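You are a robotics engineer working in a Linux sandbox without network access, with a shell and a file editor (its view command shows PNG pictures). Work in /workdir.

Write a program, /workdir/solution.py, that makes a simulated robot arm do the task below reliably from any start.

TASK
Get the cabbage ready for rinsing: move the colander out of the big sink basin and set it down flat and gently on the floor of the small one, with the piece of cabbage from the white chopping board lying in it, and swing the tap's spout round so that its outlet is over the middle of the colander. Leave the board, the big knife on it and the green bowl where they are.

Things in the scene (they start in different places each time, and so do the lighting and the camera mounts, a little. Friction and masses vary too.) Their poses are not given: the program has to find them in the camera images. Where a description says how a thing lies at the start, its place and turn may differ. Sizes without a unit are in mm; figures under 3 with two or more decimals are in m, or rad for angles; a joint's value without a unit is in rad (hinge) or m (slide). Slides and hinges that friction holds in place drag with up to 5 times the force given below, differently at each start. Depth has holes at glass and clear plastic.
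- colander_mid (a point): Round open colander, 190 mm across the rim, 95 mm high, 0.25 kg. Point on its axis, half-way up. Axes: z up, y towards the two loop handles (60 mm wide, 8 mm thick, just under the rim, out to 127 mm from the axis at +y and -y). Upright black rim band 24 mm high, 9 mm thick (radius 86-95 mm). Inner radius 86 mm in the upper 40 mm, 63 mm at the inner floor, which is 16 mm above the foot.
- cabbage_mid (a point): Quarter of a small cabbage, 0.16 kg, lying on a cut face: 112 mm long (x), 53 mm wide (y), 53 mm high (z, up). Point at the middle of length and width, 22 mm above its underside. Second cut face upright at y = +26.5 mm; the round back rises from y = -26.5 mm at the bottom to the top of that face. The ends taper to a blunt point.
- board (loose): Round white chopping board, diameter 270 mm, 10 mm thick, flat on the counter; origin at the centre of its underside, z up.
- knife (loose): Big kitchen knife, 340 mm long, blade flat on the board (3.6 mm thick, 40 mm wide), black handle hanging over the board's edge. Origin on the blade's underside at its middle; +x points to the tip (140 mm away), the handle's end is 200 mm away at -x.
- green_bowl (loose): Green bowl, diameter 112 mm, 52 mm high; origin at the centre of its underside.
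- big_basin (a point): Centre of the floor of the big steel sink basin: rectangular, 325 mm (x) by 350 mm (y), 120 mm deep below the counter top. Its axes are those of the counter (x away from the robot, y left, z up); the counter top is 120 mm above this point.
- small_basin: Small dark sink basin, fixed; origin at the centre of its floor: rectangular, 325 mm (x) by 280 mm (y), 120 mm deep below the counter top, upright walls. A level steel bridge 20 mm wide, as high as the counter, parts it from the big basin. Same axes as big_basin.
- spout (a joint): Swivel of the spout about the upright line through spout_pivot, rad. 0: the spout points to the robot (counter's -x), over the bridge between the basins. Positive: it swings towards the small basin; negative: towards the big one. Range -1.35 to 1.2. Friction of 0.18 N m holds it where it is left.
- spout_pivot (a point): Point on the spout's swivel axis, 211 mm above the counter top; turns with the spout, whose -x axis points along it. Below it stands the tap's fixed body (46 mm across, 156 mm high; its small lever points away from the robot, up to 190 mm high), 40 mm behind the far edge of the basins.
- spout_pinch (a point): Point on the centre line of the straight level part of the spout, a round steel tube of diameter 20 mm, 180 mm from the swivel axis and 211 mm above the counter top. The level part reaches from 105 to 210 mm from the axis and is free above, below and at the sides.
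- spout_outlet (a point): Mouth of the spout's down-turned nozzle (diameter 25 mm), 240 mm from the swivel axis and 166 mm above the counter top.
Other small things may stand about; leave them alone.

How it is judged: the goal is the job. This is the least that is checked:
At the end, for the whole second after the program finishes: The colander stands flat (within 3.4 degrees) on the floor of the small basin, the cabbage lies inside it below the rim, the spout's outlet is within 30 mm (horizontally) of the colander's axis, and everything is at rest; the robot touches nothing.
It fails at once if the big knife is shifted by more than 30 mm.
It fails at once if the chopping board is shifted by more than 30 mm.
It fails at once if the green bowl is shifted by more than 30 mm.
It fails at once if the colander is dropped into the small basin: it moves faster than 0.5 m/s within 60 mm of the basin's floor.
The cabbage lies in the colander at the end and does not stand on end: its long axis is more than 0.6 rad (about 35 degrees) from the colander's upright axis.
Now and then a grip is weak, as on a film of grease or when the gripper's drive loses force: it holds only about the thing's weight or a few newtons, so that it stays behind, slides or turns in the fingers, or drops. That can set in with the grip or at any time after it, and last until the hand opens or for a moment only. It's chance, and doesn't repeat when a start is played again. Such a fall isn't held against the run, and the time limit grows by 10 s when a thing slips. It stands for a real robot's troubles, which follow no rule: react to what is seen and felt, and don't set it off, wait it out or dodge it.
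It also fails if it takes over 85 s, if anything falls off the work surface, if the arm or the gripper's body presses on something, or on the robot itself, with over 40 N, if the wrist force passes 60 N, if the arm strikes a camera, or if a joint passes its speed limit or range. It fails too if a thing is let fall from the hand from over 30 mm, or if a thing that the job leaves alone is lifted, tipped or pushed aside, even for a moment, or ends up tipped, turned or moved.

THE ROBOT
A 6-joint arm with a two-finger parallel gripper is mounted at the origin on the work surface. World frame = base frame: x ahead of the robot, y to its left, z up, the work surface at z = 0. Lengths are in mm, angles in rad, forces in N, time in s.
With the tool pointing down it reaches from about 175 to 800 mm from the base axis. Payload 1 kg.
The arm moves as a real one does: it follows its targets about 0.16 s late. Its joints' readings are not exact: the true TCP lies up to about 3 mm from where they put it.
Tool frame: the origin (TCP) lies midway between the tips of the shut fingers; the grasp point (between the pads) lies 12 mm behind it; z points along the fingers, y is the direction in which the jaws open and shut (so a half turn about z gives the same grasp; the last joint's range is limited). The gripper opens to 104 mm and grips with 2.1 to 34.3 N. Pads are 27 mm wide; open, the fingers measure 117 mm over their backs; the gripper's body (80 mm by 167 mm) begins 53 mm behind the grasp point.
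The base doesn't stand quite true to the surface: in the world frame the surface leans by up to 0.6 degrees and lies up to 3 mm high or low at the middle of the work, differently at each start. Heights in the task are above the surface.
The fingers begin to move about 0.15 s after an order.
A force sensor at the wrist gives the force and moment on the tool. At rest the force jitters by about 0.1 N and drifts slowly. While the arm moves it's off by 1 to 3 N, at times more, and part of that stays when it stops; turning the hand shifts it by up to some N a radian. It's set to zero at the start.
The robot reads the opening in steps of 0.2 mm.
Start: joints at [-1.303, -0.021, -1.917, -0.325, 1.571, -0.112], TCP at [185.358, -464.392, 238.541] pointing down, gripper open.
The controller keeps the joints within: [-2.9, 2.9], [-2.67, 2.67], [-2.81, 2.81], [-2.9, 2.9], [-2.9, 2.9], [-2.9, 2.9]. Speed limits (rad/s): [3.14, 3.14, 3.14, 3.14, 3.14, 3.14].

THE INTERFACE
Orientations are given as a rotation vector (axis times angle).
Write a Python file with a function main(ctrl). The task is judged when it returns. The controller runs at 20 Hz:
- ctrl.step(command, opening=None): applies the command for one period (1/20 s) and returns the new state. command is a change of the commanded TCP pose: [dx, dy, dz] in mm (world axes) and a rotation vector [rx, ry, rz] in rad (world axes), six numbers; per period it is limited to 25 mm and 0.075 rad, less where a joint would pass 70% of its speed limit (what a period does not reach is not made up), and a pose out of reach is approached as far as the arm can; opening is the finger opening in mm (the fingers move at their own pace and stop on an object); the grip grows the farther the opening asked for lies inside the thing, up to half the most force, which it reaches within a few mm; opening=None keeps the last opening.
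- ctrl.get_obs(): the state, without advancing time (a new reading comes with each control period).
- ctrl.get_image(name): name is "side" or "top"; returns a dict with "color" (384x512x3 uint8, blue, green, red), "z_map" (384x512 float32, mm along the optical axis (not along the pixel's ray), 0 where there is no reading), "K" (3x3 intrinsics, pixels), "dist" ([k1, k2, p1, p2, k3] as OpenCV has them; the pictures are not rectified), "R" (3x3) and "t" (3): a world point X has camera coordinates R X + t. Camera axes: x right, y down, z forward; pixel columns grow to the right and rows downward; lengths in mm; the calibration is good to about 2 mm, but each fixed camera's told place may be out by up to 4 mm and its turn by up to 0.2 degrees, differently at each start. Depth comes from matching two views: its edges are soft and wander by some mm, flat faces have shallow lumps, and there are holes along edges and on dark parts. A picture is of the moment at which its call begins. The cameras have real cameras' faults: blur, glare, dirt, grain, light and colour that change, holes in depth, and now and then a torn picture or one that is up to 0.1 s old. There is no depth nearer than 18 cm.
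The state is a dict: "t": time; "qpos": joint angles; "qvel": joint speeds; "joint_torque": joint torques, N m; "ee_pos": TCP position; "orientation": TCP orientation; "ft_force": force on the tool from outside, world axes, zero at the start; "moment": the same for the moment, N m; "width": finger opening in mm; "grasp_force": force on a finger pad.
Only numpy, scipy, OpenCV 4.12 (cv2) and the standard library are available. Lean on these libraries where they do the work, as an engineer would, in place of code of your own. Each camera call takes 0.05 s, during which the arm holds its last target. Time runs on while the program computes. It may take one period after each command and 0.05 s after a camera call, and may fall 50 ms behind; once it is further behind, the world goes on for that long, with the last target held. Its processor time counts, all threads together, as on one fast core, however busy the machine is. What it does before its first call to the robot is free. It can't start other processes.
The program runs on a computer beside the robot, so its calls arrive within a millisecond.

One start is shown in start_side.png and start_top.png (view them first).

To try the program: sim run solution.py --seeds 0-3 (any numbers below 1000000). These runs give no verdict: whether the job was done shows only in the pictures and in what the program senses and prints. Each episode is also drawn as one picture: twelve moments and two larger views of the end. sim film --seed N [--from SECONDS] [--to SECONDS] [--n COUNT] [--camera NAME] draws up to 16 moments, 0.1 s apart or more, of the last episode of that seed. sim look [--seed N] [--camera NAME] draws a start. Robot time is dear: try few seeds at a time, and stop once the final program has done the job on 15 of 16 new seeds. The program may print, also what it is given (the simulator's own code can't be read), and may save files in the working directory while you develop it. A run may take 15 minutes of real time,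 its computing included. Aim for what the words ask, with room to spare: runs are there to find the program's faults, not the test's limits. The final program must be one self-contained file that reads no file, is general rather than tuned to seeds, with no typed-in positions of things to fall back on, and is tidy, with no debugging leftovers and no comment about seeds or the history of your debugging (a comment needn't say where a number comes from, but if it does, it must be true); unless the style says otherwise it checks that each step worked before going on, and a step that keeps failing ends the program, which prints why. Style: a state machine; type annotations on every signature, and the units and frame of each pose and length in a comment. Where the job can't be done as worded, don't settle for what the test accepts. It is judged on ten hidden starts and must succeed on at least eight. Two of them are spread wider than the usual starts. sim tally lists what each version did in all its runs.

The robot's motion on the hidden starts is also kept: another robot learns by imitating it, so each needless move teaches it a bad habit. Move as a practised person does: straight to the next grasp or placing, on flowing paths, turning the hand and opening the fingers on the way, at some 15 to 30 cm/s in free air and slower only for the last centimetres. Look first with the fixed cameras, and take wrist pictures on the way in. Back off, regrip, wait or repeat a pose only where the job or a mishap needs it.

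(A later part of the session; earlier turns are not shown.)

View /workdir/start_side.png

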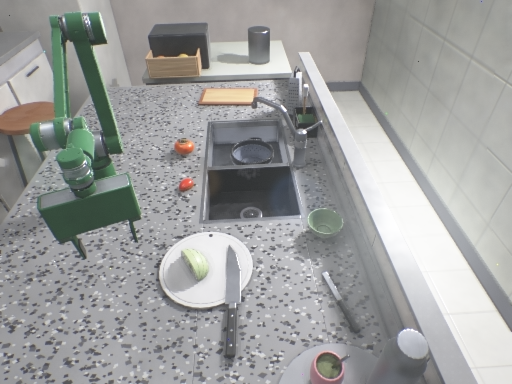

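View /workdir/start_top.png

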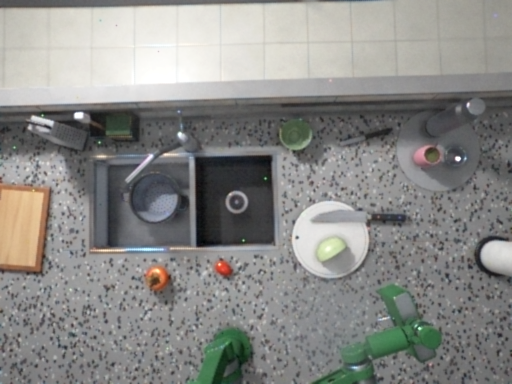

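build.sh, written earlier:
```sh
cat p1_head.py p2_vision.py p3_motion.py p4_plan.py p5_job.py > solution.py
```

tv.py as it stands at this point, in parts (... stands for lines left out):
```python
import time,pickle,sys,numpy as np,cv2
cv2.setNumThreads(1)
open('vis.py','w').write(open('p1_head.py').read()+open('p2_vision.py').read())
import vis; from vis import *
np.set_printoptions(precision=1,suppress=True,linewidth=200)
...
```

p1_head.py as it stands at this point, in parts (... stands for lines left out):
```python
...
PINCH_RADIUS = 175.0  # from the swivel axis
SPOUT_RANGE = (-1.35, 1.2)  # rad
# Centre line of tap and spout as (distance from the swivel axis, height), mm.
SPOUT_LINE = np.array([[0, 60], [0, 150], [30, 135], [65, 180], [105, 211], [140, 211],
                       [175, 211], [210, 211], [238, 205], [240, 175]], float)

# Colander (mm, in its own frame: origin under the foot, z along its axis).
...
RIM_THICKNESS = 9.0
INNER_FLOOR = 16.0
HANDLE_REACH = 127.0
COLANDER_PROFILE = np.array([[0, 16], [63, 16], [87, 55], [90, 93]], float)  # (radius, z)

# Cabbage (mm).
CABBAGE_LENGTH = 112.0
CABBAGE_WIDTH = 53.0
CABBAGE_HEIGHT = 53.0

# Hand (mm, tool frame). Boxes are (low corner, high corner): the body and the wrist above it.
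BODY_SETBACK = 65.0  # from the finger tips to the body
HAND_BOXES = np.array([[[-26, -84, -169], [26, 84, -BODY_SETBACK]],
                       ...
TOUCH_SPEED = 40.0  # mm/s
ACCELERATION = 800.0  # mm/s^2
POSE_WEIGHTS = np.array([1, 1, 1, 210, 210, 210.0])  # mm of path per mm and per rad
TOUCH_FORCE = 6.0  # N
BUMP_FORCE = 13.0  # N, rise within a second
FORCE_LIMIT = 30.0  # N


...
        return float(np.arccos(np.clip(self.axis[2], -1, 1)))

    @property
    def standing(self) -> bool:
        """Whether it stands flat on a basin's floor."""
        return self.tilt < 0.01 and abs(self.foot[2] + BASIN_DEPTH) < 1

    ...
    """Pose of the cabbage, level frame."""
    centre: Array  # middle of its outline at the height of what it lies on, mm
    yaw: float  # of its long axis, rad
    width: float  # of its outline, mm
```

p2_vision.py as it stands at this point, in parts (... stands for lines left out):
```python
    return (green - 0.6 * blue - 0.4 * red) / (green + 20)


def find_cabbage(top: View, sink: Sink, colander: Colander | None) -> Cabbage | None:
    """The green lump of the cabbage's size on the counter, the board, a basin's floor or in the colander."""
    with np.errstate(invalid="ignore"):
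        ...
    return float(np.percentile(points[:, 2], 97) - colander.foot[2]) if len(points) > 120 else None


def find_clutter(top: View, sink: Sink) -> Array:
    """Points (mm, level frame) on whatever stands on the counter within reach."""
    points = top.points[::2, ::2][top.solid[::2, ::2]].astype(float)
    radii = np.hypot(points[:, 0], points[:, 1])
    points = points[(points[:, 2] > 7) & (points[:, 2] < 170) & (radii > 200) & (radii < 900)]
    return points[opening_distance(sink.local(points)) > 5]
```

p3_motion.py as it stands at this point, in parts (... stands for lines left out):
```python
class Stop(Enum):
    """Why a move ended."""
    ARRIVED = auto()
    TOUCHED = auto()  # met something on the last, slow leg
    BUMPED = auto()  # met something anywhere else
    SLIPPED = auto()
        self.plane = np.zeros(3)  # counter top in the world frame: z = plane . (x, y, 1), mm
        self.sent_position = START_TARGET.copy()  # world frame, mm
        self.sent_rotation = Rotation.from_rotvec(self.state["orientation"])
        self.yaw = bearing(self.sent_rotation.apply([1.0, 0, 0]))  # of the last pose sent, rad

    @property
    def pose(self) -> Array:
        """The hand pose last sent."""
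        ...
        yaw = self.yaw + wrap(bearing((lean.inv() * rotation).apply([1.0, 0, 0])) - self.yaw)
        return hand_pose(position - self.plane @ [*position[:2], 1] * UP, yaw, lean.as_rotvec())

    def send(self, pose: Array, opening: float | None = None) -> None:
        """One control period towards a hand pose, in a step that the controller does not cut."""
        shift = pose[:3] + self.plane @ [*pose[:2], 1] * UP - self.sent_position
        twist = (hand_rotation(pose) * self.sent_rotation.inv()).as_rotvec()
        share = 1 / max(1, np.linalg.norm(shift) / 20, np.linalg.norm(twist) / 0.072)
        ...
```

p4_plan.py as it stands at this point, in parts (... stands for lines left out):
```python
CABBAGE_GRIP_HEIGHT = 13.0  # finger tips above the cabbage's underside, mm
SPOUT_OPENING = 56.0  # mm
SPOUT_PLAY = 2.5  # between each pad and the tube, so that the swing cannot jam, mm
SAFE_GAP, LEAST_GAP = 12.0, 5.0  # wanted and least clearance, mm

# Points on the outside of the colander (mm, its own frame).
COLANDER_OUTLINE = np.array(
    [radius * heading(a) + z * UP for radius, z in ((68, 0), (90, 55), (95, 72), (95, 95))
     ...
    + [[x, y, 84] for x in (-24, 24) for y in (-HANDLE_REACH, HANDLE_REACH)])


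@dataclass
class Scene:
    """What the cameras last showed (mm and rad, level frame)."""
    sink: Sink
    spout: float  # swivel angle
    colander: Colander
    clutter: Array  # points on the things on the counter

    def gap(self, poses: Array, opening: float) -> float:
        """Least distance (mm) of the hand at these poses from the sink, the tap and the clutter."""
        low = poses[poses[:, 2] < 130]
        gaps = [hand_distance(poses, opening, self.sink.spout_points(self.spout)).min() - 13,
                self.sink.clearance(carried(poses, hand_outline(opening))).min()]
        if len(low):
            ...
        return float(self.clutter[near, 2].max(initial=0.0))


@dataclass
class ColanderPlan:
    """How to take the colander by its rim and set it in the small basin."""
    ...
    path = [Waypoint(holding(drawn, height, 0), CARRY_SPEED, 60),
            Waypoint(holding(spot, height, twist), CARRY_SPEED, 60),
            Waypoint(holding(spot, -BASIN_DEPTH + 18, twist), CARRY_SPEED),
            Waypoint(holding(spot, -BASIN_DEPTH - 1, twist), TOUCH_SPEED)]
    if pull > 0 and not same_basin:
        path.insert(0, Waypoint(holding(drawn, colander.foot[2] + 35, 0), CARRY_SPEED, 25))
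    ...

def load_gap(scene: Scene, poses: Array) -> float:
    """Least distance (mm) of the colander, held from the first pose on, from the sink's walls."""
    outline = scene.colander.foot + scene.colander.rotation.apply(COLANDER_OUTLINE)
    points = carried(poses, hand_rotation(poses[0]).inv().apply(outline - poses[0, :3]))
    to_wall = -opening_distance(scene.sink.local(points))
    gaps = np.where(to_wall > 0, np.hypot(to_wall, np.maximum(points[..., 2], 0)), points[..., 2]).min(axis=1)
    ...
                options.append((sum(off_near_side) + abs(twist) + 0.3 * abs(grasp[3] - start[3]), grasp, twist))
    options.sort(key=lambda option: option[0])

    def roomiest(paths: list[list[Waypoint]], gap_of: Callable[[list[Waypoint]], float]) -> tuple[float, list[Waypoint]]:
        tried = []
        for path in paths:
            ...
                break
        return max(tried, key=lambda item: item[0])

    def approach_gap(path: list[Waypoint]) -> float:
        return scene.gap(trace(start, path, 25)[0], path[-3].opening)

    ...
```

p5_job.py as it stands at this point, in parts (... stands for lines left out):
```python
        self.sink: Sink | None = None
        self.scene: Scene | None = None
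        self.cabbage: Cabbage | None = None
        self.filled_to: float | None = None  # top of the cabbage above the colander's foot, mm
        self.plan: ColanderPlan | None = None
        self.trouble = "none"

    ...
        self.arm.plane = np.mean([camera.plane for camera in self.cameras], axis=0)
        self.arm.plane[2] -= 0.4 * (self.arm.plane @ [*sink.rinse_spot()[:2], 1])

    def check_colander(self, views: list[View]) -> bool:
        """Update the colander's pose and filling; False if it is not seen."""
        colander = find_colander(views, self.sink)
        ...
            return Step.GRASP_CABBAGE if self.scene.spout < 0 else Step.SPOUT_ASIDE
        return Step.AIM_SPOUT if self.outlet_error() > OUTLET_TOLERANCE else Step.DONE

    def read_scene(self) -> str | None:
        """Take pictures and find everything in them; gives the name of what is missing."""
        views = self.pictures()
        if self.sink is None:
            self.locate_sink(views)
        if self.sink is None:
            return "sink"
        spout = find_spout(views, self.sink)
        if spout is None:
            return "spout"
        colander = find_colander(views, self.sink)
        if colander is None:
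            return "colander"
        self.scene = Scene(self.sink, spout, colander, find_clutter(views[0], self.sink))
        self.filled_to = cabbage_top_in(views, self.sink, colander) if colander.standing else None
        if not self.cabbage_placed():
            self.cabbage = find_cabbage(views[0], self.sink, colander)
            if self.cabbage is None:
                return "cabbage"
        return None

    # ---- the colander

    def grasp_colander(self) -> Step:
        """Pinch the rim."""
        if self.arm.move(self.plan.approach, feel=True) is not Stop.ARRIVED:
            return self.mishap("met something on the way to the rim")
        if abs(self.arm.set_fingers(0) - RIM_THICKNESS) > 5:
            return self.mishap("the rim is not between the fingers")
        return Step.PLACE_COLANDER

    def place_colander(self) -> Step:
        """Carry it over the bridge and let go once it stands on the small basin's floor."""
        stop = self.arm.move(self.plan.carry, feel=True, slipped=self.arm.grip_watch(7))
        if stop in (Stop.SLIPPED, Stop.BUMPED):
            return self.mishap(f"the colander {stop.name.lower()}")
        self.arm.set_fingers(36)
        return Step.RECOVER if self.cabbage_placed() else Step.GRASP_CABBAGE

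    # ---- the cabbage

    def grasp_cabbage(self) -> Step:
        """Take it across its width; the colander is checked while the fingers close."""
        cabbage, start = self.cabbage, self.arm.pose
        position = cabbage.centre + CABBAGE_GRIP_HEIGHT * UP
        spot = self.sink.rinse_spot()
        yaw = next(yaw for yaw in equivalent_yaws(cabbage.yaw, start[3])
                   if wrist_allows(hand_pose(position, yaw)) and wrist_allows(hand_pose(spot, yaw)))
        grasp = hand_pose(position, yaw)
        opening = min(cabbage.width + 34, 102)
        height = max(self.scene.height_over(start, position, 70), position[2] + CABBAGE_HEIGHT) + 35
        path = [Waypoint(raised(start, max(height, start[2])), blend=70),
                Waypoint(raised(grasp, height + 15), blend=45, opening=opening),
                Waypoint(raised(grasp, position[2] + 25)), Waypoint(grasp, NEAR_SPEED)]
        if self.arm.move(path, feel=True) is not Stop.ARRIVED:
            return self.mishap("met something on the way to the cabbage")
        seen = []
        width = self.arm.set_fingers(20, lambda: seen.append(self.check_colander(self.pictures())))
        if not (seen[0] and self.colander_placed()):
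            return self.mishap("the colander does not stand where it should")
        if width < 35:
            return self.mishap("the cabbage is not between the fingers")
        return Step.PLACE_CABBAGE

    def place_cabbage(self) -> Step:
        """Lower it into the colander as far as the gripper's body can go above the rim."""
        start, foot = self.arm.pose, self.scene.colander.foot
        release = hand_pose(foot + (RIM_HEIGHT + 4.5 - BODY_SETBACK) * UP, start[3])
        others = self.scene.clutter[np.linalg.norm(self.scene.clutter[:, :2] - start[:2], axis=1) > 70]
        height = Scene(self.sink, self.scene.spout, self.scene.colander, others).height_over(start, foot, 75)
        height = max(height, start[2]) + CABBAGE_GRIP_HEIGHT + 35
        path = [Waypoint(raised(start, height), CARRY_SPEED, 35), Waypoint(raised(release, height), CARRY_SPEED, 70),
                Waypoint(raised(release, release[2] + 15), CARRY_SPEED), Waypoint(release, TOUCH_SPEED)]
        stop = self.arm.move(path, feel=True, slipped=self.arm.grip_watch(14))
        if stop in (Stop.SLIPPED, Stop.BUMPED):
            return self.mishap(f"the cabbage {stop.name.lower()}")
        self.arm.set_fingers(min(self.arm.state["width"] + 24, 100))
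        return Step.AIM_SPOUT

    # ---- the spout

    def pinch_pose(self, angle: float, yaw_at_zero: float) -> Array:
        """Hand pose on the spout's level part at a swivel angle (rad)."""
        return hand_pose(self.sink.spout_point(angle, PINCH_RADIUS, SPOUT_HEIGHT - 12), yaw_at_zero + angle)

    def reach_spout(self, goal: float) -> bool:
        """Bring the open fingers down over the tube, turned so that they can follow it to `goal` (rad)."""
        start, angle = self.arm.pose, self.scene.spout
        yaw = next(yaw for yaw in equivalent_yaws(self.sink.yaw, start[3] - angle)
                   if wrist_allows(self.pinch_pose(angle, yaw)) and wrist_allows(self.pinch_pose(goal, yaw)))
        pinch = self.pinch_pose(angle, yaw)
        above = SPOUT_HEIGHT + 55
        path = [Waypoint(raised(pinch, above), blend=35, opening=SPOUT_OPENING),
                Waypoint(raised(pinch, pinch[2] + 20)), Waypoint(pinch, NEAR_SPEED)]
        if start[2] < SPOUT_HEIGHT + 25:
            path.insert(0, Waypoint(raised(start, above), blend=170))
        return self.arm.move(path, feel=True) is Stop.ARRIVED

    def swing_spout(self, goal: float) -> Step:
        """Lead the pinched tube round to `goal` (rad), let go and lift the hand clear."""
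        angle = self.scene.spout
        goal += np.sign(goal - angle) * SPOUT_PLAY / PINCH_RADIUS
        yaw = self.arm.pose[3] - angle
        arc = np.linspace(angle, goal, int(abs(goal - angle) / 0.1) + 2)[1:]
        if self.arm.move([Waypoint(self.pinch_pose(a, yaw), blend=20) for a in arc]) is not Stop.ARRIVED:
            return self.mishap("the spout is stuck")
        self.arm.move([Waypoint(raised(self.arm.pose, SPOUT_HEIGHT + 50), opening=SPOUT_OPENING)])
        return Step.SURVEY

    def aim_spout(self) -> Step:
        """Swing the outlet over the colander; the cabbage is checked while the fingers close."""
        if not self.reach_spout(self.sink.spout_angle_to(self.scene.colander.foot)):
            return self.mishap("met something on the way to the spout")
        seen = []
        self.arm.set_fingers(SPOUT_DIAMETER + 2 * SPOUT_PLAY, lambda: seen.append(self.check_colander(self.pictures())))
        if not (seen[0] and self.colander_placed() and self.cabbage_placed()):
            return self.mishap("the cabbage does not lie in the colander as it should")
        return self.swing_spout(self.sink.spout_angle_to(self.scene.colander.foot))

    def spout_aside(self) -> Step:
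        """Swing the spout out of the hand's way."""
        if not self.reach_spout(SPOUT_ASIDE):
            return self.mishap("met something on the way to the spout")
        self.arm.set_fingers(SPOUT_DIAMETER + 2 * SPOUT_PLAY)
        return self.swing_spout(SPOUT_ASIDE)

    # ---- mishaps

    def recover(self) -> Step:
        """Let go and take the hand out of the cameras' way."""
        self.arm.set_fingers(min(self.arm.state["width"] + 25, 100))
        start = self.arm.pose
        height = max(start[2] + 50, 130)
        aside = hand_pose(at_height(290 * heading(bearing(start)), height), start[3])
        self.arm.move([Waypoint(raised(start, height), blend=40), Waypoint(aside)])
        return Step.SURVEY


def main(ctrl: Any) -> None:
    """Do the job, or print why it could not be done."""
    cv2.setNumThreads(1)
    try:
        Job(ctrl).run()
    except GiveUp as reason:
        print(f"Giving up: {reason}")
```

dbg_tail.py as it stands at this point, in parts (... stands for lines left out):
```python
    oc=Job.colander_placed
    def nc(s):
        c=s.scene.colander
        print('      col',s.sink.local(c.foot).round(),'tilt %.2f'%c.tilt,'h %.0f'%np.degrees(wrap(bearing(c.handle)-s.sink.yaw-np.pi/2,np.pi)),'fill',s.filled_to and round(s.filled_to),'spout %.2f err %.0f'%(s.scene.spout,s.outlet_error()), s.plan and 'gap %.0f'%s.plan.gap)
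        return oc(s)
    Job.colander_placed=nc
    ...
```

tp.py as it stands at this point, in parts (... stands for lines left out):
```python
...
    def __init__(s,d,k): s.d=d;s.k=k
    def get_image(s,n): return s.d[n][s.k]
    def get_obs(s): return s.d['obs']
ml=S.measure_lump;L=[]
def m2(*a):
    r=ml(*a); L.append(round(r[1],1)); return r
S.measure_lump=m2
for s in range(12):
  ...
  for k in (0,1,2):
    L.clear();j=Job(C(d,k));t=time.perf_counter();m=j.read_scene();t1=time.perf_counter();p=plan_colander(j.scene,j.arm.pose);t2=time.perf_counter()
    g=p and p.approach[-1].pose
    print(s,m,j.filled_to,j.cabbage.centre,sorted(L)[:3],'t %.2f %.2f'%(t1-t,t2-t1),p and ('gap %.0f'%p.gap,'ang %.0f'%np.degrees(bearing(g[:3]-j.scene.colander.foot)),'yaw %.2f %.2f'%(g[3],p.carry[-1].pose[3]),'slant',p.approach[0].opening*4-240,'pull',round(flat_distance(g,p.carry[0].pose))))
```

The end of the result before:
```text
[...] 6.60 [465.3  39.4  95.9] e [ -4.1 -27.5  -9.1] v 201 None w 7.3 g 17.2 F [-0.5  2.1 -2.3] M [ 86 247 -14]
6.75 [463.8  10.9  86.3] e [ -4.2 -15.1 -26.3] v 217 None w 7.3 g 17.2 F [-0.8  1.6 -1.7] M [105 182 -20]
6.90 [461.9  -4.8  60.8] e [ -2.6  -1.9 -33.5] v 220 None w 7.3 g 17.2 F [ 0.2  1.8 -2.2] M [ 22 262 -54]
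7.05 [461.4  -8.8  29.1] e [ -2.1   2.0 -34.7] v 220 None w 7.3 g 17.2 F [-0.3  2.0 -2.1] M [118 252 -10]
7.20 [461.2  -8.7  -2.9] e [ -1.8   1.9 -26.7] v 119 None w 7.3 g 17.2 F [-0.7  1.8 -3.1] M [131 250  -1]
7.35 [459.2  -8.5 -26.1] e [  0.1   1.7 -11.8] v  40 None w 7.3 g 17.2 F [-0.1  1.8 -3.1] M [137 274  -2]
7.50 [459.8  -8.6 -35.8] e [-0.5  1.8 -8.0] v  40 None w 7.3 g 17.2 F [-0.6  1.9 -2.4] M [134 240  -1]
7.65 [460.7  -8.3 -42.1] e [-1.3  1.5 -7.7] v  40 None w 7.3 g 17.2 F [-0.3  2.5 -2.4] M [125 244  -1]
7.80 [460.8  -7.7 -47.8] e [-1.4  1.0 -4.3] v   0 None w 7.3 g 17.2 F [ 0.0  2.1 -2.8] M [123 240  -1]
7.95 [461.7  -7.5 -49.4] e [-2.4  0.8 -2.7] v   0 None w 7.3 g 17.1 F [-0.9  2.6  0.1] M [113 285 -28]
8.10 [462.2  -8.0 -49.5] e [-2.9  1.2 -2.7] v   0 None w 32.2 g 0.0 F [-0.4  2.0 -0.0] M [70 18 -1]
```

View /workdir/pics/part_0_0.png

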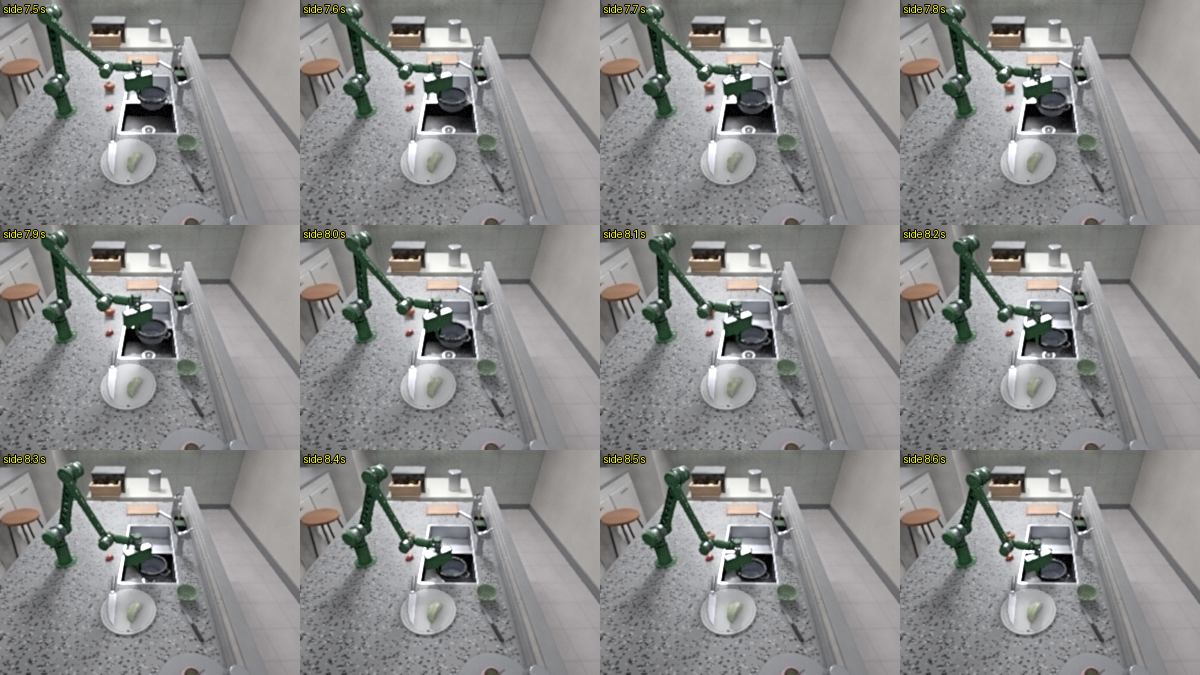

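```bash
cd /workdir; python3 - <<'E'
from ed import rep
# ---- head
rep('p1_head.py','''SPOUT_LINE = np.array([[0, 60], [0, 150], [30, 135], [65, 180], [105, 211], [140, 211],
                       [175, 211], [210, 211], [238, 205], [240, 175]], float)''',
'''SPOUT_LINE = np.array([[0, 60], [0, 150], [30, 135], [55, 170], [80, 198],
                       *[[radius, 211] for radius in range(105, 226, 20)],
                       [238, 202], [240, 178]], float)''',
'''TOUCH_FORCE = 6.0  # N
BUMP_FORCE = 13.0  # N, rise within a second
FORCE_LIMIT = 30.0  # N''','''FINGER_STEP = 4.0  # mm per period, when closing on a thing
TOUCH_FORCE = 5.5  # N
BUMP_FORCE = 15.0  # N, change within a second
FORCE_LIMIT = 30.0  # N
WEAK_GRIP = 11.0  # N on a pad; a sound grip has about 17
EMPTY_OPENING = 4.0  # mm''',
'''    width: float  # of its outline, mm
''','''    width: float  # of its outline, mm

    def covers(self, points: Array) -> Array:
        """Which points (mm) lie within its outline, blurred edges included."""
        local = np.abs((points - self.centre) @ turn(self.yaw).as_matrix())
        return (local[:, 0] < CABBAGE_LENGTH / 2 + 12) & (local[:, 1] < self.width / 2 + 12)
''',
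'''    @property
    def standing''','''    @property
    def outline(self) -> Array:
        """Points on its outside (mm)."""
        return self.foot + self.rotation.apply(COLANDER_OUTLINE)

    @property
    def standing''',
'''# (radius, z)
''','''# (radius, z)
COLANDER_OUTLINE = np.array(
    [[radius * np.cos(a), radius * np.sin(a), z] for a in np.arange(16) * np.pi / 8
     for radius, z in ((68, 0), (90, 55), (95, 72), (95, 95))]
    + [[x, y, 84] for x in (-24, 24) for y in (-HANDLE_REACH, HANDLE_REACH)])
''')
# ---- vision
s=open('p2_vision.py').read()
a=s.index('def find_cabbage'); b=s.index('def find_clutter')
s=s[:a]+'''def outline_of(points: Array, z: float) -> tuple[Cabbage, float]:
    """The cabbage whose outline fits the points, lying at height z, and its length; all in mm."""
    axes = np.linalg.svd(points[:, :2] - points[:, :2].mean(axis=0), full_matrices=False)[2]
    low, high = np.percentile(points[:, :2] @ axes.T, [1, 99], axis=0)
    length, width = high - low
    return Cabbage(at_height((low + high) / 2 @ axes, z), bearing(axes[0]), float(width)), float(length)


def judge_lump(lump: Array, around: Array, green: float) -> tuple[float, Cabbage]:
    """How unlike the cabbage a lump is (below 1 if alike), and its pose.

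    `lump` and `around` are points (mm, level frame); `green` is its greenness over its surroundings'.
    """
    summit, support = np.percentile(lump[:, 2], 97), np.percentile(around[:, 2], 40)
    cabbage, length = outline_of(lump[lump[:, 2] > summit - CABBAGE_HEIGHT + 12], support)
    middle = lump[np.linalg.norm(lump[:, :2] - cabbage.centre[:2], axis=1) < 12]
    hollow = summit - np.median(middle[:, 2]) if len(middle) else CABBAGE_HEIGHT
    misfit = np.linalg.norm([(length - 0.92 * CABBAGE_LENGTH) / 12,
                             (cabbage.width - np.clip(cabbage.width, 45, 74)) / 6,
                             (summit - support - np.clip(summit - support, 35, 58)) / 6,
                             max(hollow - 14, 0) / 3,
                             min(green - 0.06, 0) / 0.02])
    return float(misfit), cabbage


def find_lumps(views: list[View], sink: Sink, colander: Colander) -> list[tuple[float, Cabbage]]:
    """Every lump of roughly the cabbage's size within reach, with its misfit, best first."""
    masks = [v.solid & (np.hypot(v.points[..., 0], v.points[..., 1]) < REACH + 60)
             & (v.points[..., 0] > 0) & (v.points[..., 2] < 95) for v in views]
    points = np.vstack([v.points[mask] for v, mask in zip(views, masks)])
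    colours = np.vstack([v.colour[mask] for v, mask in zip(views, masks)])
    proud = np.abs(points[:, 2]) > 22
    proud[proud] = sink.clearance(points[proud]) > 22
    near = proud & (np.linalg.norm(points - colander.foot, axis=1) < 170)
    proud[near] = shell_distance(points[near], colander.foot, colander.axis) > 11

    cells = tuple(((points[:, :2] - points[:, :2].min(axis=0)) / 5).astype(int).T)  # 5 mm grid
    grid = np.zeros((cells[0].max() + 1, cells[1].max() + 1), np.uint8)
    grid[cells[0][proud], cells[1][proud]] = 1
    grid = cv2.morphologyEx(cv2.medianBlur(grid, 3), cv2.MORPH_OPEN,
                            cv2.getStructuringElement(cv2.MORPH_ELLIPSE, (5, 5)))
    labels = ndimage.label(grid)[0].astype(np.uint16)
    inner, middle, outer = (cv2.dilate(labels, np.ones((n, n)))[cells] for n in (3, 5, 9))
    areas = np.bincount(labels.ravel())
    lumps = []
    for index in np.flatnonzero((areas > 80) & (areas < 450)):
        lump, around = proud & (inner == index), (outer == index) & (middle != index)
        if lump.sum() > 100 and around.sum() > 30:
            green = np.median(greenness(colours[lump])) - np.median(greenness(colours[around]))
            lumps.append(judge_lump(points[lump].astype(float), points[around], green))
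    return sorted(lumps, key=lambda item: item[0])


def find_filling(views: list[View], sink: Sink, colander: Colander) -> Array | None:
    """Points (mm, level frame) on what lies in the standing colander; None if it is empty."""
    if not colander.standing:
        return None
    points = points_over_sink(views, sink, colander.foot[2] + INNER_FLOOR + 14, 40, 0)
    points = points[np.linalg.norm(points[:, :2] - colander.foot[:2], axis=1) < RIM_RADIUS - 10]
    points = points[shell_distance(points, colander.foot, colander.axis) > 14]
    return points if len(points) > 120 else None


'''+s[b:]
s=s.replace('radii < 900','radii < REACH + 100')
open('p2_vision.py','w').write(s)
rep('p1_head.py','# Motion.\n','# Motion.\nREACH = 800.0  # mm from the base axis\n')
# ---- motion
s=open('p3_motion.py').read()
a=s.index('    def move(')
s=s[:a]+'''    def move(self, waypoints: list[Waypoint], feel: float = 0.0, bump: float = BUMP_FORCE,
             slipped: Callable[[], bool] | None = None) -> Stop:
        """Follow a path. Within `feel` mm of its end, a light touch from below ends it."""
        poses, targets = schedule(self.pose, waypoints)
        self.trail = [self.pose]
        forces = [np.array(self.state["ft_force"])]
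        unloaded = None  # upward force before a touch, N
        for tick in range(len(poses) + 10):
            index = min(tick, len(poses) - 1)
            self.send(poses[index], waypoints[targets[index]].opening)
            self.trail.append(poses[index])
            forces.append(np.array(self.state["ft_force"]))
            if slipped is not None and slipped():
                return self._brake(Stop.SLIPPED)
            remaining = np.linalg.norm(self.state["ee_pos"] - self._to_world(poses[-1]))
            now, before = np.linalg.norm(forces[-1]), forces[-20:][0]
            bumped = (now > np.linalg.norm(before) + 2
                      and (np.linalg.norm(forces[-1] - before) > bump or now > FORCE_LIMIT))
            if remaining < feel:
                unloaded = np.median(forces[-8:], axis=0)[2] if unloaded is None else unloaded
                rise = [force[2] - unloaded for force in forces[-2:]]
                if rise[1] > TOUCH_FORCE and (rise[0] > TOUCH_FORCE / 2 or bumped):
                    return self._halt(Stop.TOUCHED)
            if bumped:
                return self._halt(Stop.BUMPED)
            if tick >= len(poses) - 1 and remaining < 3:
                break
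        return Stop.ARRIVED

    def _halt(self, reason: Stop) -> Stop:
        """Take the target back to where the hand is."""
        here = self.actual_pose
        for _ in range(3):
            self.send(here)
        return reason

    def _brake(self, reason: Stop) -> Stop:
        """Let the hand catch up with its target."""
        for _ in range(3):
            self.hold()
        return reason

    def go_back(self, slipped: Callable[[], bool]) -> Stop:
        """Return along the last move to where it began, or to a touch shortly before."""
        nearest = np.argmin(np.linalg.norm(np.array(self.trail)[:, :3] - self.pose[:3], axis=1))
        home = self.trail[0]
        way = [Waypoint(pose, CARRY_SPEED, 20) for pose in self.trail[nearest::-3][1:]
               if np.linalg.norm(pose[:3] - home[:3]) > 12]
        return self.move([*way, Waypoint(home, TOUCH_SPEED)], feel=40, slipped=slipped)

    def open_fingers(self, opening: float) -> None:
        """Open the fingers to about `opening` mm."""
        for _ in range(20):
            self.hold(opening)
            if self.state["width"] > opening - 8:
                break

    def grip(self, size: float) -> float:
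        """Close on a thing `size` mm wide, slowly for the last part; gives the opening reached (mm)."""
        opening, settled = min(size + 18, self.state["width"]), 0
        while self.state["width"] > opening + 45:
            self.hold(opening)
        for _ in range(40):
            before = self.state["width"]
            opening = 0.0 if self.state["grasp_force"] > WEAK_GRIP else max(opening - FINGER_STEP, 0.0)
            self.hold(opening)
            settled = settled + 1 if opening == 0 and abs(self.state["width"] - before) < 0.3 else 0
            if settled >= 2:
                break
        return float(self.state["width"])

    def empty(self) -> bool:
        """Whether the closed fingers have nothing between them."""
        return self.state["width"] < EMPTY_OPENING

'''
s=s.replace('''# of the last pose sent, rad
''','''# of the last pose sent, rad
        self.trail: list[Array] = []  # hand poses of the last move
''')
s=s.replace('''    def send(self''','''    def _to_world(self, pose: Array) -> Array:
        return pose[:3] + self.plane @ [*pose[:2], 1] * UP

    def send(self''').replace("shift = pose[:3] + self.plane @ [*pose[:2], 1] * UP - self.sent_position","shift = self._to_world(pose) - self.sent_position")
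s=s.replace("# met something on the last, slow leg","# met something from below near the end")
s=s.replace('''        while self.state["width"] > opening + 45:
            self.hold(opening)
        for _ in range(40):
            before = self.state["width"]
            opening = 0.0 if self.state["grasp_force"] > WEAK_GRIP else max(opening - FINGER_STEP, 0.0)
''','''        for _ in range(50):
            before = self.state["width"]
            if self.state["grasp_force"] > WEAK_GRIP:
                opening = 0.0
            elif before < opening + 45:
                opening = max(opening - FINGER_STEP, 0.0)
''')
open('p3_motion.py','w').write(s)
# ---- plan
s=open('p4_plan.py').read()
a=s.index('# Points on the outside of the colander'); b=s.index('@dataclass\nclass Scene')
s=s[:a].rstrip()+'\n\n\n'+s[b:]
a=s.index('    def roomiest'); b=s.index('    def approach_gap')
s=s[:a]+s[b:]
s=s.replace('''@dataclass
class ColanderPlan''','''def roomiest(paths: list[list[Waypoint]], gap_of: Callable[[list[Waypoint]], float],
             enough: float = SAFE_GAP) -> tuple[float, list[Waypoint]]:
    """The first path that leaves enough of a gap (mm), or else the one with the widest; and that gap."""
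    tried = []
    for path in paths:
        tried.append((gap_of(path), path))
        if tried[-1][0] >= enough:
            break
    return max(tried, key=lambda item: item[0])


@dataclass
class ColanderPlan''')
s=s.replace('''    outline = scene.colander.foot + scene.colander.rotation.apply(COLANDER_OUTLINE)
''','').replace('apply(outline - poses','apply(scene.colander.outline - poses')
s=s.replace('''    clutter: Array  # points on the things on the counter

''','''    clutter: Array  # points on the things on the counter, but for the cabbage

    def spout_gap(self, poses: Array, opening: float) -> float:
        """Least distance (mm) of the hand at these poses from the spout."""
        return float(hand_distance(poses, opening, self.sink.spout_points(self.spout)).min() - 13)

''').replace("[hand_distance(poses, opening, self.sink.spout_points(self.spout)).min() - 13,","[self.spout_gap(poses, opening),")
s=s.replace('-BASIN_DEPTH - 1,','-BASIN_DEPTH - 1.5,')
s=s.replace("SAFE_GAP, LEAST_GAP","BODY_OVER_RIM = 4.5  # when the cabbage is let go, mm\nSAFE_GAP, LEAST_GAP")
s+='''
def lowest_in(colander: Colander) -> float:
    """Lowest TCP height (mm) in the standing colander, whose rim the gripper's body cannot pass."""
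    return float(colander.foot[2] + RIM_HEIGHT + BODY_OVER_RIM - BODY_SETBACK)


def plan_cabbage(scene: Scene, cabbage: Cabbage, start: Array) -> list[Waypoint] | None:
    """Path to a grasp across the cabbage, higher or narrower where things lie close beside it."""
    yaw = next(yaw for yaw in equivalent_yaws(cabbage.yaw, start[3])
               if all(wrist_allows(hand_pose(place, yaw)) for place in (cabbage.centre, scene.colander.foot)))
    travel = max(scene.height_over(start, cabbage.centre, 70), cabbage.centre[2] + CABBAGE_HEIGHT, 0) + 40

    def path_to(grip_height: float, spare: float) -> list[Waypoint]:
        grasp = hand_pose(cabbage.centre + grip_height * UP, yaw)
        return [Waypoint(raised(start, max(travel, start[2])), blend=70),
                Waypoint(raised(grasp, travel + 15), blend=45, opening=min(cabbage.width + spare, 103)),
                Waypoint(raised(grasp, grasp[2] + 25)), Waypoint(grasp, NEAR_SPEED)]

    def grasp_gap(path: list[Waypoint]) -> float:
        grasp, opening = path[-1].pose[None], path[1].opening
        return min(scene.gap(grasp, opening), hand_distance(grasp, opening, scene.colander.outline).min())

    gap, path = roomiest([path_to(CABBAGE_GRIP_HEIGHT + extra, spare) for extra in (0, 5, 12) for spare in (34, 20)],
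                         grasp_gap, enough=4)
    return path if gap > 0 else None


def cabbage_carry(scene: Scene, start: Array) -> list[Waypoint]:
    """Path from the grasp to the middle of the colander."""
    foot = scene.colander.foot
    release = hand_pose(at_height(foot, lowest_in(scene.colander)), start[3])
    if flat_distance(start, foot) < RIM_RADIUS:
        travel = start[2] + 25
    else:
        travel = max(scene.height_over(start, foot, 75), start[2]) + CABBAGE_GRIP_HEIGHT + 35
    return [Waypoint(raised(start, travel), CARRY_SPEED, 35), Waypoint(raised(release, travel), CARRY_SPEED, 70),
            Waypoint(raised(release, release[2] + 15), CARRY_SPEED), Waypoint(release, TOUCH_SPEED)]


def plan_spout(scene: Scene, start: Array, goal: float) -> tuple[list[Waypoint], list[Waypoint]]:
    """Paths that bring the fingers down astride the tube, and then lead it round to `goal` (rad)."""
    def astride(angle: float, yaw_at_zero: float) -> Array:
        return hand_pose(scene.sink.spout_point(angle, PINCH_RADIUS, SPOUT_HEIGHT - 12), yaw_at_zero + angle)

    goal += np.sign(goal - scene.spout) * SPOUT_PLAY / PINCH_RADIUS
    yaw = next(yaw for yaw in equivalent_yaws(scene.sink.yaw, start[3] - scene.spout)
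               if wrist_allows(astride(scene.spout, yaw)) and wrist_allows(astride(goal, yaw)))
    first, above = astride(scene.spout, yaw), SPOUT_HEIGHT + 55
    descent = [Waypoint(raised(first, above), blend=35, opening=SPOUT_OPENING),
               Waypoint(raised(first, first[2] + 20)), Waypoint(first, NEAR_SPEED)]
    paths = [[Waypoint(raised(start, above), blend=blend), *descent] for blend in (200, 120, 50)]
    if start[2] > 60:
        paths.insert(0, descent)
    _, approach = roomiest(paths, lambda path: scene.spout_gap(trace(start, path, 15)[0], SPOUT_OPENING))
    arc = np.linspace(scene.spout, goal, int(abs(goal - scene.spout) / 0.1) + 2)[1:]
    return approach, [Waypoint(astride(angle, yaw), blend=20) for angle in arc]

'''
open('p4_plan.py','w').write(s)
# ---- job
s=open('p5_job.py').read()
a=s.index('    def check_colander')
s=s[:a]+'''    def read_scene(self) -> str | None:
        """Take pictures and find everything in them; gives the name of what is missing."""
        views = self.pictures()
        if self.sink is None:
            self.locate_sink(views)
        if self.sink is None:
            return "sink"
        spout = find_spout(views, self.sink)
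        if spout is None:
            return "spout"
        colander = find_colander(views, self.sink)
        if colander is None:
            return "colander"
        self.filling = find_filling(views, self.sink, colander)
        self.cabbage = self.locate_cabbage(views, colander)
        if self.cabbage is None:
            return "cabbage"
        clutter = find_clutter(views[0], self.sink)
        self.scene = Scene(self.sink, spout, colander, clutter[~self.cabbage.covers(clutter)])
        return None

    def locate_cabbage(self, views: list[View], colander: Colander) -> Cabbage | None:
        """At first the cabbage is on the board; later it is never one of the other lumps seen then."""
        if self.filling is not None:
            underside = max(self.filling[:, 2].max() - CABBAGE_HEIGHT, lowest_in(colander) - CABBAGE_GRIP_HEIGHT)
            return outline_of(self.filling, underside)[0]
        lumps = find_lumps(views, self.sink, colander)
        for misfit, lump in lumps:
            if misfit > 3:
                break
            if self.bystanders is None:
                if abs(lump.centre[2] - BOARD_THICKNESS) < 5:
                    self.bystanders = [other.centre for _, other in lumps if other is not lump]
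                    return lump
            elif lump.centre[2] < 30 and all(flat_distance(lump.centre, other) > 45 for other in self.bystanders):
                return lump
        return None

    def confirm(self, condition: Callable[[], bool]) -> bool:
        """Look at the colander and what is in it, twice if need be, until the condition holds."""
        for _ in range(2):
            views = self.pictures()
            colander = find_colander(views, self.sink)
            if colander is not None:
                self.scene.colander, self.filling = colander, find_filling(views, self.sink, colander)
                if condition():
                    return True
        return False

    def colander_placed(self) -> bool:
        """Whether it stands in the small basin where the outlet can get over it."""
        foot = self.sink.local(self.scene.colander.foot)
        return (self.scene.colander.standing and foot[1] < 0
                and abs(flat_distance(foot, PIVOT) - OUTLET_RADIUS) < OUTLET_TOLERANCE - 3)

    def cabbage_placed(self) -> bool:
        """Whether it lies in the colander below the rim, which it cannot do on end."""
        return (self.filling is not None
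                and np.percentile(self.filling[:, 2], 97) < self.scene.colander.foot[2] + RIM_HEIGHT - 2)

    def outlet_error(self) -> float:
        """Horizontal distance (mm) of the outlet from the colander's axis."""
        return flat_distance(self.sink.spout_point(self.scene.spout, OUTLET_RADIUS, 0), self.scene.colander.foot)

    def survey(self) -> Step:
        """Look at everything and pick the first part of the job that is not done."""
        for attempt in range(2 * MAX_ENTRIES):
            missing = self.read_scene()
            if missing is None:
                break
            if attempt == 2 and self.scene is not None:
                self.stand_back()
        else:
            raise GiveUp(f"cannot find the {missing} (last trouble: {self.trouble})")
        if not self.colander_placed():
            self.plan = plan_colander(self.scene, self.arm.pose)
            if self.plan is not None:
                return Step.GRASP_COLANDER
            if self.scene.spout < SPOUT_ASIDE + 0.1:
                raise GiveUp("there is no safe way to take the colander as it lies")
            return Step.SPOUT_ASIDE
        if not self.cabbage_placed():
            return Step.GRASP_CABBAGE if self.scene.spout < 0 else Step.SPOUT_ASIDE
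        return Step.AIM_SPOUT if self.outlet_error() > OUTLET_TOLERANCE else Step.DONE

    # ---- carrying

    def carry(self, name: str, path: list[Waypoint]) -> bool:
        """Take the gripped thing along a path that sets it down; False after a mishap.

        After a bump, or if the grip weakens while it is still being lifted, it is put back first.
        """
        arm, start = self.arm, self.arm.pose

        def slipped() -> bool:
            lifting = flat_distance(arm.actual_pose, path[0].pose) < 40 or flat_distance(arm.actual_pose, start) < 40
            return arm.empty() or (lifting and arm.state["grasp_force"] < WEAK_GRIP)

        stop = arm.move(path, feel=45, slipped=slipped)
        if stop in (Stop.ARRIVED, Stop.TOUCHED):
            return True
        self.mishap(f"the {name} {stop.name.lower()}")
        if not arm.empty():
            arm.go_back(arm.empty)
        return False

    def grasp_colander(self) -> Step:
        """Pinch the rim."""
        if self.arm.move(self.plan.approach, feel=40) is not Stop.ARRIVED:
            return self.mishap("met something on the way to the rim")
        if abs(self.arm.grip(RIM_THICKNESS) - RIM_THICKNESS) > 5:
            return self.mishap("the rim is not between the fingers")
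        return Step.PLACE_COLANDER

    def place_colander(self) -> Step:
        """Carry it over the bridge and let go once it stands on the small basin's floor."""
        if not self.carry("colander", self.plan.carry) or self.filling is not None:
            return Step.RECOVER
        self.arm.open_fingers(36)
        return Step.GRASP_CABBAGE

    def grasp_cabbage(self) -> Step:
        """Take it across its width; the colander is checked while the fingers start to close."""
        path = plan_cabbage(self.scene, self.cabbage, self.arm.pose)
        if path is None:
            raise GiveUp("there is no room for the hand where the cabbage lies")
        if self.arm.move(path, feel=40) is not Stop.ARRIVED:
            return self.mishap("met something on the way to the cabbage")
        self.arm.hold(self.cabbage.width + 12)
        if self.filling is None and not self.confirm(self.colander_placed):
            return self.mishap("the colander does not stand where it should")
        if self.arm.grip(self.cabbage.width - 6) < CABBAGE_WIDTH / 2:
            return self.mishap("the cabbage is not between the fingers")
        return Step.PLACE_CABBAGE

    def place_cabbage(self) -> Step:
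        """Lower it into the colander and let go."""
        if not self.carry("cabbage", cabbage_carry(self.scene, self.arm.pose)):
            return Step.RECOVER
        self.arm.open_fingers(min(self.arm.state["width"] + 24, 103))
        return Step.AIM_SPOUT

    # ---- the spout

    def swing_spout(self, goal: float, ready: Callable[[], bool]) -> bool:
        """Lead the spout to `goal` (rad), if `ready` agrees as the fingers close in; False after a mishap."""
        approach, swing = plan_spout(self.scene, self.arm.pose, goal)
        if self.arm.move(approach, feel=40) is not Stop.ARRIVED:
            self.mishap("met something on the way to the spout")
            return False
        self.arm.hold(SPOUT_DIAMETER + 2 * SPOUT_PLAY)
        if not ready():
            self.mishap("the cabbage does not lie in the colander as it should")
        elif self.arm.move(swing, bump=FORCE_LIMIT) is not Stop.ARRIVED:
            self.mishap("the spout is stuck")
        else:
            self.arm.move([Waypoint(raised(self.arm.pose, SPOUT_HEIGHT + 50), opening=SPOUT_OPENING)])
            return True
        return False

    def aim_spout(self) -> Step:
        """Swing the outlet over the colander; the survey then checks the whole job."""
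        swung = self.swing_spout(self.sink.spout_angle_to(self.scene.colander.foot),
                                 lambda: self.confirm(lambda: self.colander_placed() and self.cabbage_placed()))
        return Step.SURVEY if swung else Step.RECOVER

    def spout_aside(self) -> Step:
        """Swing the spout out of the hand's way."""
        if not self.swing_spout(SPOUT_ASIDE, lambda: True):
            return Step.RECOVER
        self.stand_back()
        return Step.SURVEY

    # ---- mishaps

    def stand_back(self) -> None:
        """Take the hand up and towards the base, out of the cameras' way."""
        start = self.arm.pose
        height = SPOUT_HEIGHT + 50 if start[2] > SPOUT_HEIGHT - 30 else max(start[2] + 20, 110)
        aside = hand_pose(at_height(max(np.hypot(*start[:2]) - 190, 260) * heading(bearing(start)), height), start[3])
        back = self.arm.pose + np.r_[hand_rotation(start).apply(-UP) * 30, 0, 0, 0]
        paths = [[Waypoint(back, blend=15), Waypoint(raised(back + share * (aside - back), height), blend=45),
                  Waypoint(aside)] for share in (0.0, 0.4, 1.0)]
        opening = self.arm.state["width"]
        self.arm.move(roomiest(paths, lambda path: self.scene.spout_gap(trace(start, path, 15)[0], opening), 3)[1])

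    def recover(self) -> Step:
        """Let go and clear the view."""
        self.arm.open_fingers(min(self.arm.state["width"] + 25, 103))
        self.stand_back()
        return Step.SURVEY


'''+s[s.index('def main('):]
s=s.replace('''        self.filled_to: float | None = None  # top of the cabbage above the colander's foot, mm
''','''        self.filling: Array | None = None  # points on what lies in the colander, mm, level frame
        self.bystanders: list[Array] | None = None  # lumps that are not the cabbage, mm, level frame
''')
open('p5_job.py','w').write(s)
rep('p1_head.py','CABBAGE_HEIGHT = 53.0\n','CABBAGE_HEIGHT = 53.0\nBOARD_THICKNESS = 10.0\n','# Cabbage (mm).','# Cabbage and board (mm).')
rep('dbg_tail.py',"s.filled_to and round(s.filled_to)","None if s.filling is None else (len(s.filling),round(np.percentile(s.filling[:,2],97)+120))")
s=open('tp.py').read().replace("measure_lump","judge_lump").replace("round(r[1],1)","(round(r[0],1),r[1].centre.round())").replace("j.filled_to,j.cabbage.centre,sorted(L)[:3]","j.filling,j.cabbage.centre,'%.0f %.0f'%(np.degrees(wrap(j.cabbage.yaw,np.pi)),j.cabbage.width),[x[0] for x in sorted(L,key=lambda x:x[0])[:3]],(lambda q:(round(q[1].opening-j.cabbage.width),round(q[-1].pose[2]-j.cabbage.centre[2])))(plan_cabbage(j.scene,j.cabbage,p.carry[-1].pose))")
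open('tp.py','w').write(s)
E
sh build.sh; OMP_NUM_THREADS=1 python3 tp.py
```

```text
0 None None [ 446.5 -401.8    9.7] 66 53 [0.1, 3.1, 5.3] (34, 13) t 0.24 0.03 ('gap 14', 'ang 177', 'yaw -1.62 -1.00', 'slant', 20.0, 'pull', 25)
0 None None [ 445.7 -400.6    9.6] 66 52 [0.0, 2.8, 2.8] (34, 13) t 0.23 0.03 ('gap 14', 'ang 177', 'yaw -1.62 -1.00', 'slant', 20.0, 'pull', 25)
0 None None [ 446.1 -402.5    9.3] 67 54 [0.1, 2.8, 5.7] (34, 13) t 0.23 0.03 ('gap 14', 'ang 175', 'yaw -1.65 -1.00', 'slant', 20.0, 'pull', 25)
1 None None [ 431.7 -413.3    8.4] 38 55 [0.1, 2.6, 3.7] (34, 13) t 0.32 0.02 ('gap 14', 'ang -153', 'yaw -1.10 -1.88', 'slant', 0.0, 'pull', 0)
1 None None [ 432.9 -413.8    9.3] 38 51 [0.2, 2.7, 3.7] (34, 13) t 0.31 0.02 ('gap 14', 'ang -151', 'yaw -1.07 -1.88', 'slant', 0.0, 'pull', 0)
1 None None [ 433.4 -414.     9. ] 39 53 [0.2, 1.7, 2.8] (34, 13) t 0.30 0.02 ('gap 14', 'ang -153', 'yaw -1.10 -1.88', 'slant', 0.0, 'pull', 0)
2 None None [ 495.1 -365.9    9.3] 2 55 [0.1, 1.7, 2.4] (34, 13) t 0.23 0.02 ('gap 14', 'ang -160', 'yaw -1.23 -1.69', 'slant', 0.0, 'pull', 0)
2 None None [ 496.7 -367.4    9.3] 4 54 [0.1, 2.3, 6.3] (34, 13) t 0.22 0.02 ('gap 14', 'ang -164', 'yaw -1.29 -1.69', 'slant', 0.0, 'pull', 0)
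2 None None [ 496.5 -367.2    9.1] 2 55 [0.0, 2.5, 3.5] (34, 13) t 0.22 0.02 ('gap 14', 'ang -162', 'yaw -1.26 -1.69', 'slant', 0.0, 'pull', 0)
3 None None [ 430.9 -367.9    9. ] -34 51 [0.0, 2.8, 5.7] (34, 13) t 0.23 0.02 ('gap 14', 'ang -155', 'yaw -1.14 -1.65', 'slant', 0.0, 'pull', 0)
3 None None [ 429.  -368.3    8.9] -36 53 [0.1, 2.6, 6.1] (34, 13) t 0.25 0.02 ('gap 14', 'ang -155', 'yaw -1.14 -1.65', 'slant', 0.0, 'pull', 0)
3 None None [ 429.6 -367.7    8.8] -36 51 [0.2, 2.4, 6.0] (34, 13) t 0.24 0.13 ('gap 14', 'ang 177', 'yaw -1.63 -2.17', 'slant', 0.0, 'pull', 0)
4 None None [ 451.8 -513.6    9.1] 60 56 [0.0, 3.6, 6.6] (34, 13) t 0.23 0.02 ('gap 14', 'ang -165', 'yaw -1.31 -1.96', 'slant', 0.0, 'pull', 0)
4 None None [ 452.9 -513.1    9. ] 60 57 [0.1, 2.0, 6.6] (34, 13) t 0.23 0.02 ('gap 14', 'ang -153', 'yaw -1.11 -1.69', 'slant', 0.0, 'pull', 0)
4 None None [ 452.9 -513.5    9.4] 59 55 [0.2, 4.8, 6.8] (34, 13) t 0.22 0.02 ('gap 14', 'ang -157', 'yaw -1.17 -1.69', 'slant', 0.0, 'pull', 0)
5 None None [ 537.2 -413.     9.8] -46 53 [0.5, 2.4, 2.6] (34, 13) t 0.23 0.02 ('gap 14', 'ang -162', 'yaw -1.26 -1.68', 'slant', 0.0, 'pull', 0)
5 None None [ 537.1 -414.1    9.2] -46 52 [0.3, 2.7, 4.2] (34, 13) t 0.22 0.02 ('gap 14', 'ang -164', 'yaw -1.29 -1.68', 'slant', 0.0, 'pull', 0)
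5 None None [ 536.3 -415.2    9.4] -47 50 [0.1, 2.4, 2.6] (34, 13) t 0.24 0.02 ('gap 14', 'ang -162', 'yaw -1.26 -1.68', 'slant', 0.0, 'pull', 0)
6 None None [ 404.3 -307.7    8.8] 15 52 [0.0, 2.5, 2.7] (34, 13) t 0.24 0.03 ('gap 14', 'ang -160', 'yaw -1.22 -1.93', 'slant', 20.0, 'pull', 25)
6 None None [ 403.5 -307.2    9. ] 15 53 [0.1, 2.4, 6.8] (34, 13) t 0.23 0.03 ('gap 14', 'ang -162', 'yaw -1.25 -1.93', 'slant', 20.0, 'pull', 25)
6 None None [ 402.5 -308.     8.9] 15 51 [0.0, 2.5, 6.6] (34, 13) t 0.23 0.03 ('gap 14', 'ang -162', 'yaw -1.25 -1.93', 'slant', 20.0, 'pull', 25)
7 None None [ 539.8 -406.8    9.3] 6 54 [0.1, 2.5, 3.0] (34, 13) t 0.23 0.02 ('gap 14', 'ang 167', 'yaw -1.79 -1.24', 'slant', 0.0, 'pull', 0)
7 None None [ 539.4 -405.8    9.6] 5 52 [0.0, 2.7, 5.7] (34, 13) t 0.23 0.02 ('gap 14', 'ang 167', 'yaw -1.79 -1.24', 'slant', 0.0, 'pull', 0)
7 None None [ 539.  -406.5    9.2] 5 53 [0.0, 2.6, 2.8] (34, 13) t 0.23 0.02 ('gap 14', 'ang 167', 'yaw -1.79 -1.24', 'slant', 0.0, 'pull', 0)
8 None None [ 447.6 -308.1    8.7] -77 51 [0.2, 2.3, 6.2] (34, 13) t 0.24 0.03 ('gap 12', 'ang -155', 'yaw -1.13 -1.90', 'slant', 0.0, 'pull', 25)
8 None None [ 447.7 -307.3    8.9] -76 50 [0.1, 2.6, 2.7] (34, 13) t 0.24 0.03 ('gap 14', 'ang -156', 'yaw -1.16 -1.90', 'slant', 20.0, 'pull', 25)
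8 None None [ 446.8 -308.1    8.8] -75 51 [0.0, 2.2, 3.3] (34, 13) t 0.24 0.03 ('gap 14', 'ang -156', 'yaw -1.16 -1.90', 'slant', 20.0, 'pull', 25)
9 None None [ 380.6 -398.8    9.5] 32 58 [0.0, 2.8, 4.5] (34, 13) t 0.22 0.02 ('gap 14', 'ang 176', 'yaw -1.64 -1.20', 'slant', 0.0, 'pull', 0)
9 None None [ 382.  -398.9    9.2] 34 54 [0.1, 1.6, 2.2] (34, 13) t 0.23 0.02 ('gap 14', 'ang 172', 'yaw -1.70 -1.20', 'slant', 0.0, 'pull', 0)
9 None None [ 382.1 -398.3    9.6] 33 57 [0.1, 2.5, 3.6] (34, 13) t 0.23 0.02 ('gap 14', 'ang 176', 'yaw -1.64 -1.20', 'slant', 0.0, 'pull', 0)
10 None None [ 457.1 -434.7    9.3] 3 55 [0.2, 3.0, 5.9] (34, 13) t 0.22 0.02 ('gap 14', 'ang 169', 'yaw -1.76 -1.25', 'slant', 0.0, 'pull', 0)
10 None None [ 458.4 -434.7    8.8] 4 54 [0.1, 2.0, 3.3] (34, 13) t 0.23 0.02 ('gap 14', 'ang 169', 'yaw -1.76 -1.25', 'slant', 0.0, 'pull', 0)
10 None None [ 458.6 -434.1    8.8] 4 56 [0.1, 2.8, 5.6] (34, 13) t 0.24 0.02 ('gap 14', 'ang 169', 'yaw -1.76 -1.25', 'slant', 0.0, 'pull', 0)
11 None None [ 508.4 -462.5    8.7] -42 53 [0.2, 2.5, 3.9] (20, 13) t 0.24 0.02 ('gap 14', 'ang -160', 'yaw -1.23 -1.69', 'slant', 0.0, 'pull', 0)
11 None None [ 509.5 -461.     8.9] -44 57 [0.2, 2.3, 3.3] (34, 13) t 0.23 0.02 ('gap 14', 'ang -159', 'yaw -1.20 -1.69', 'slant', 0.0, 'pull', 0)
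11 None None [ 507.8 -462.2    8.8] -44 54 [0.0, 3.5, 3.7] (34, 13) t 0.23 0.02 ('gap 14', 'ang -160', 'yaw -1.23 -1.69', 'slant', 0.0, 'pull', 0)
```

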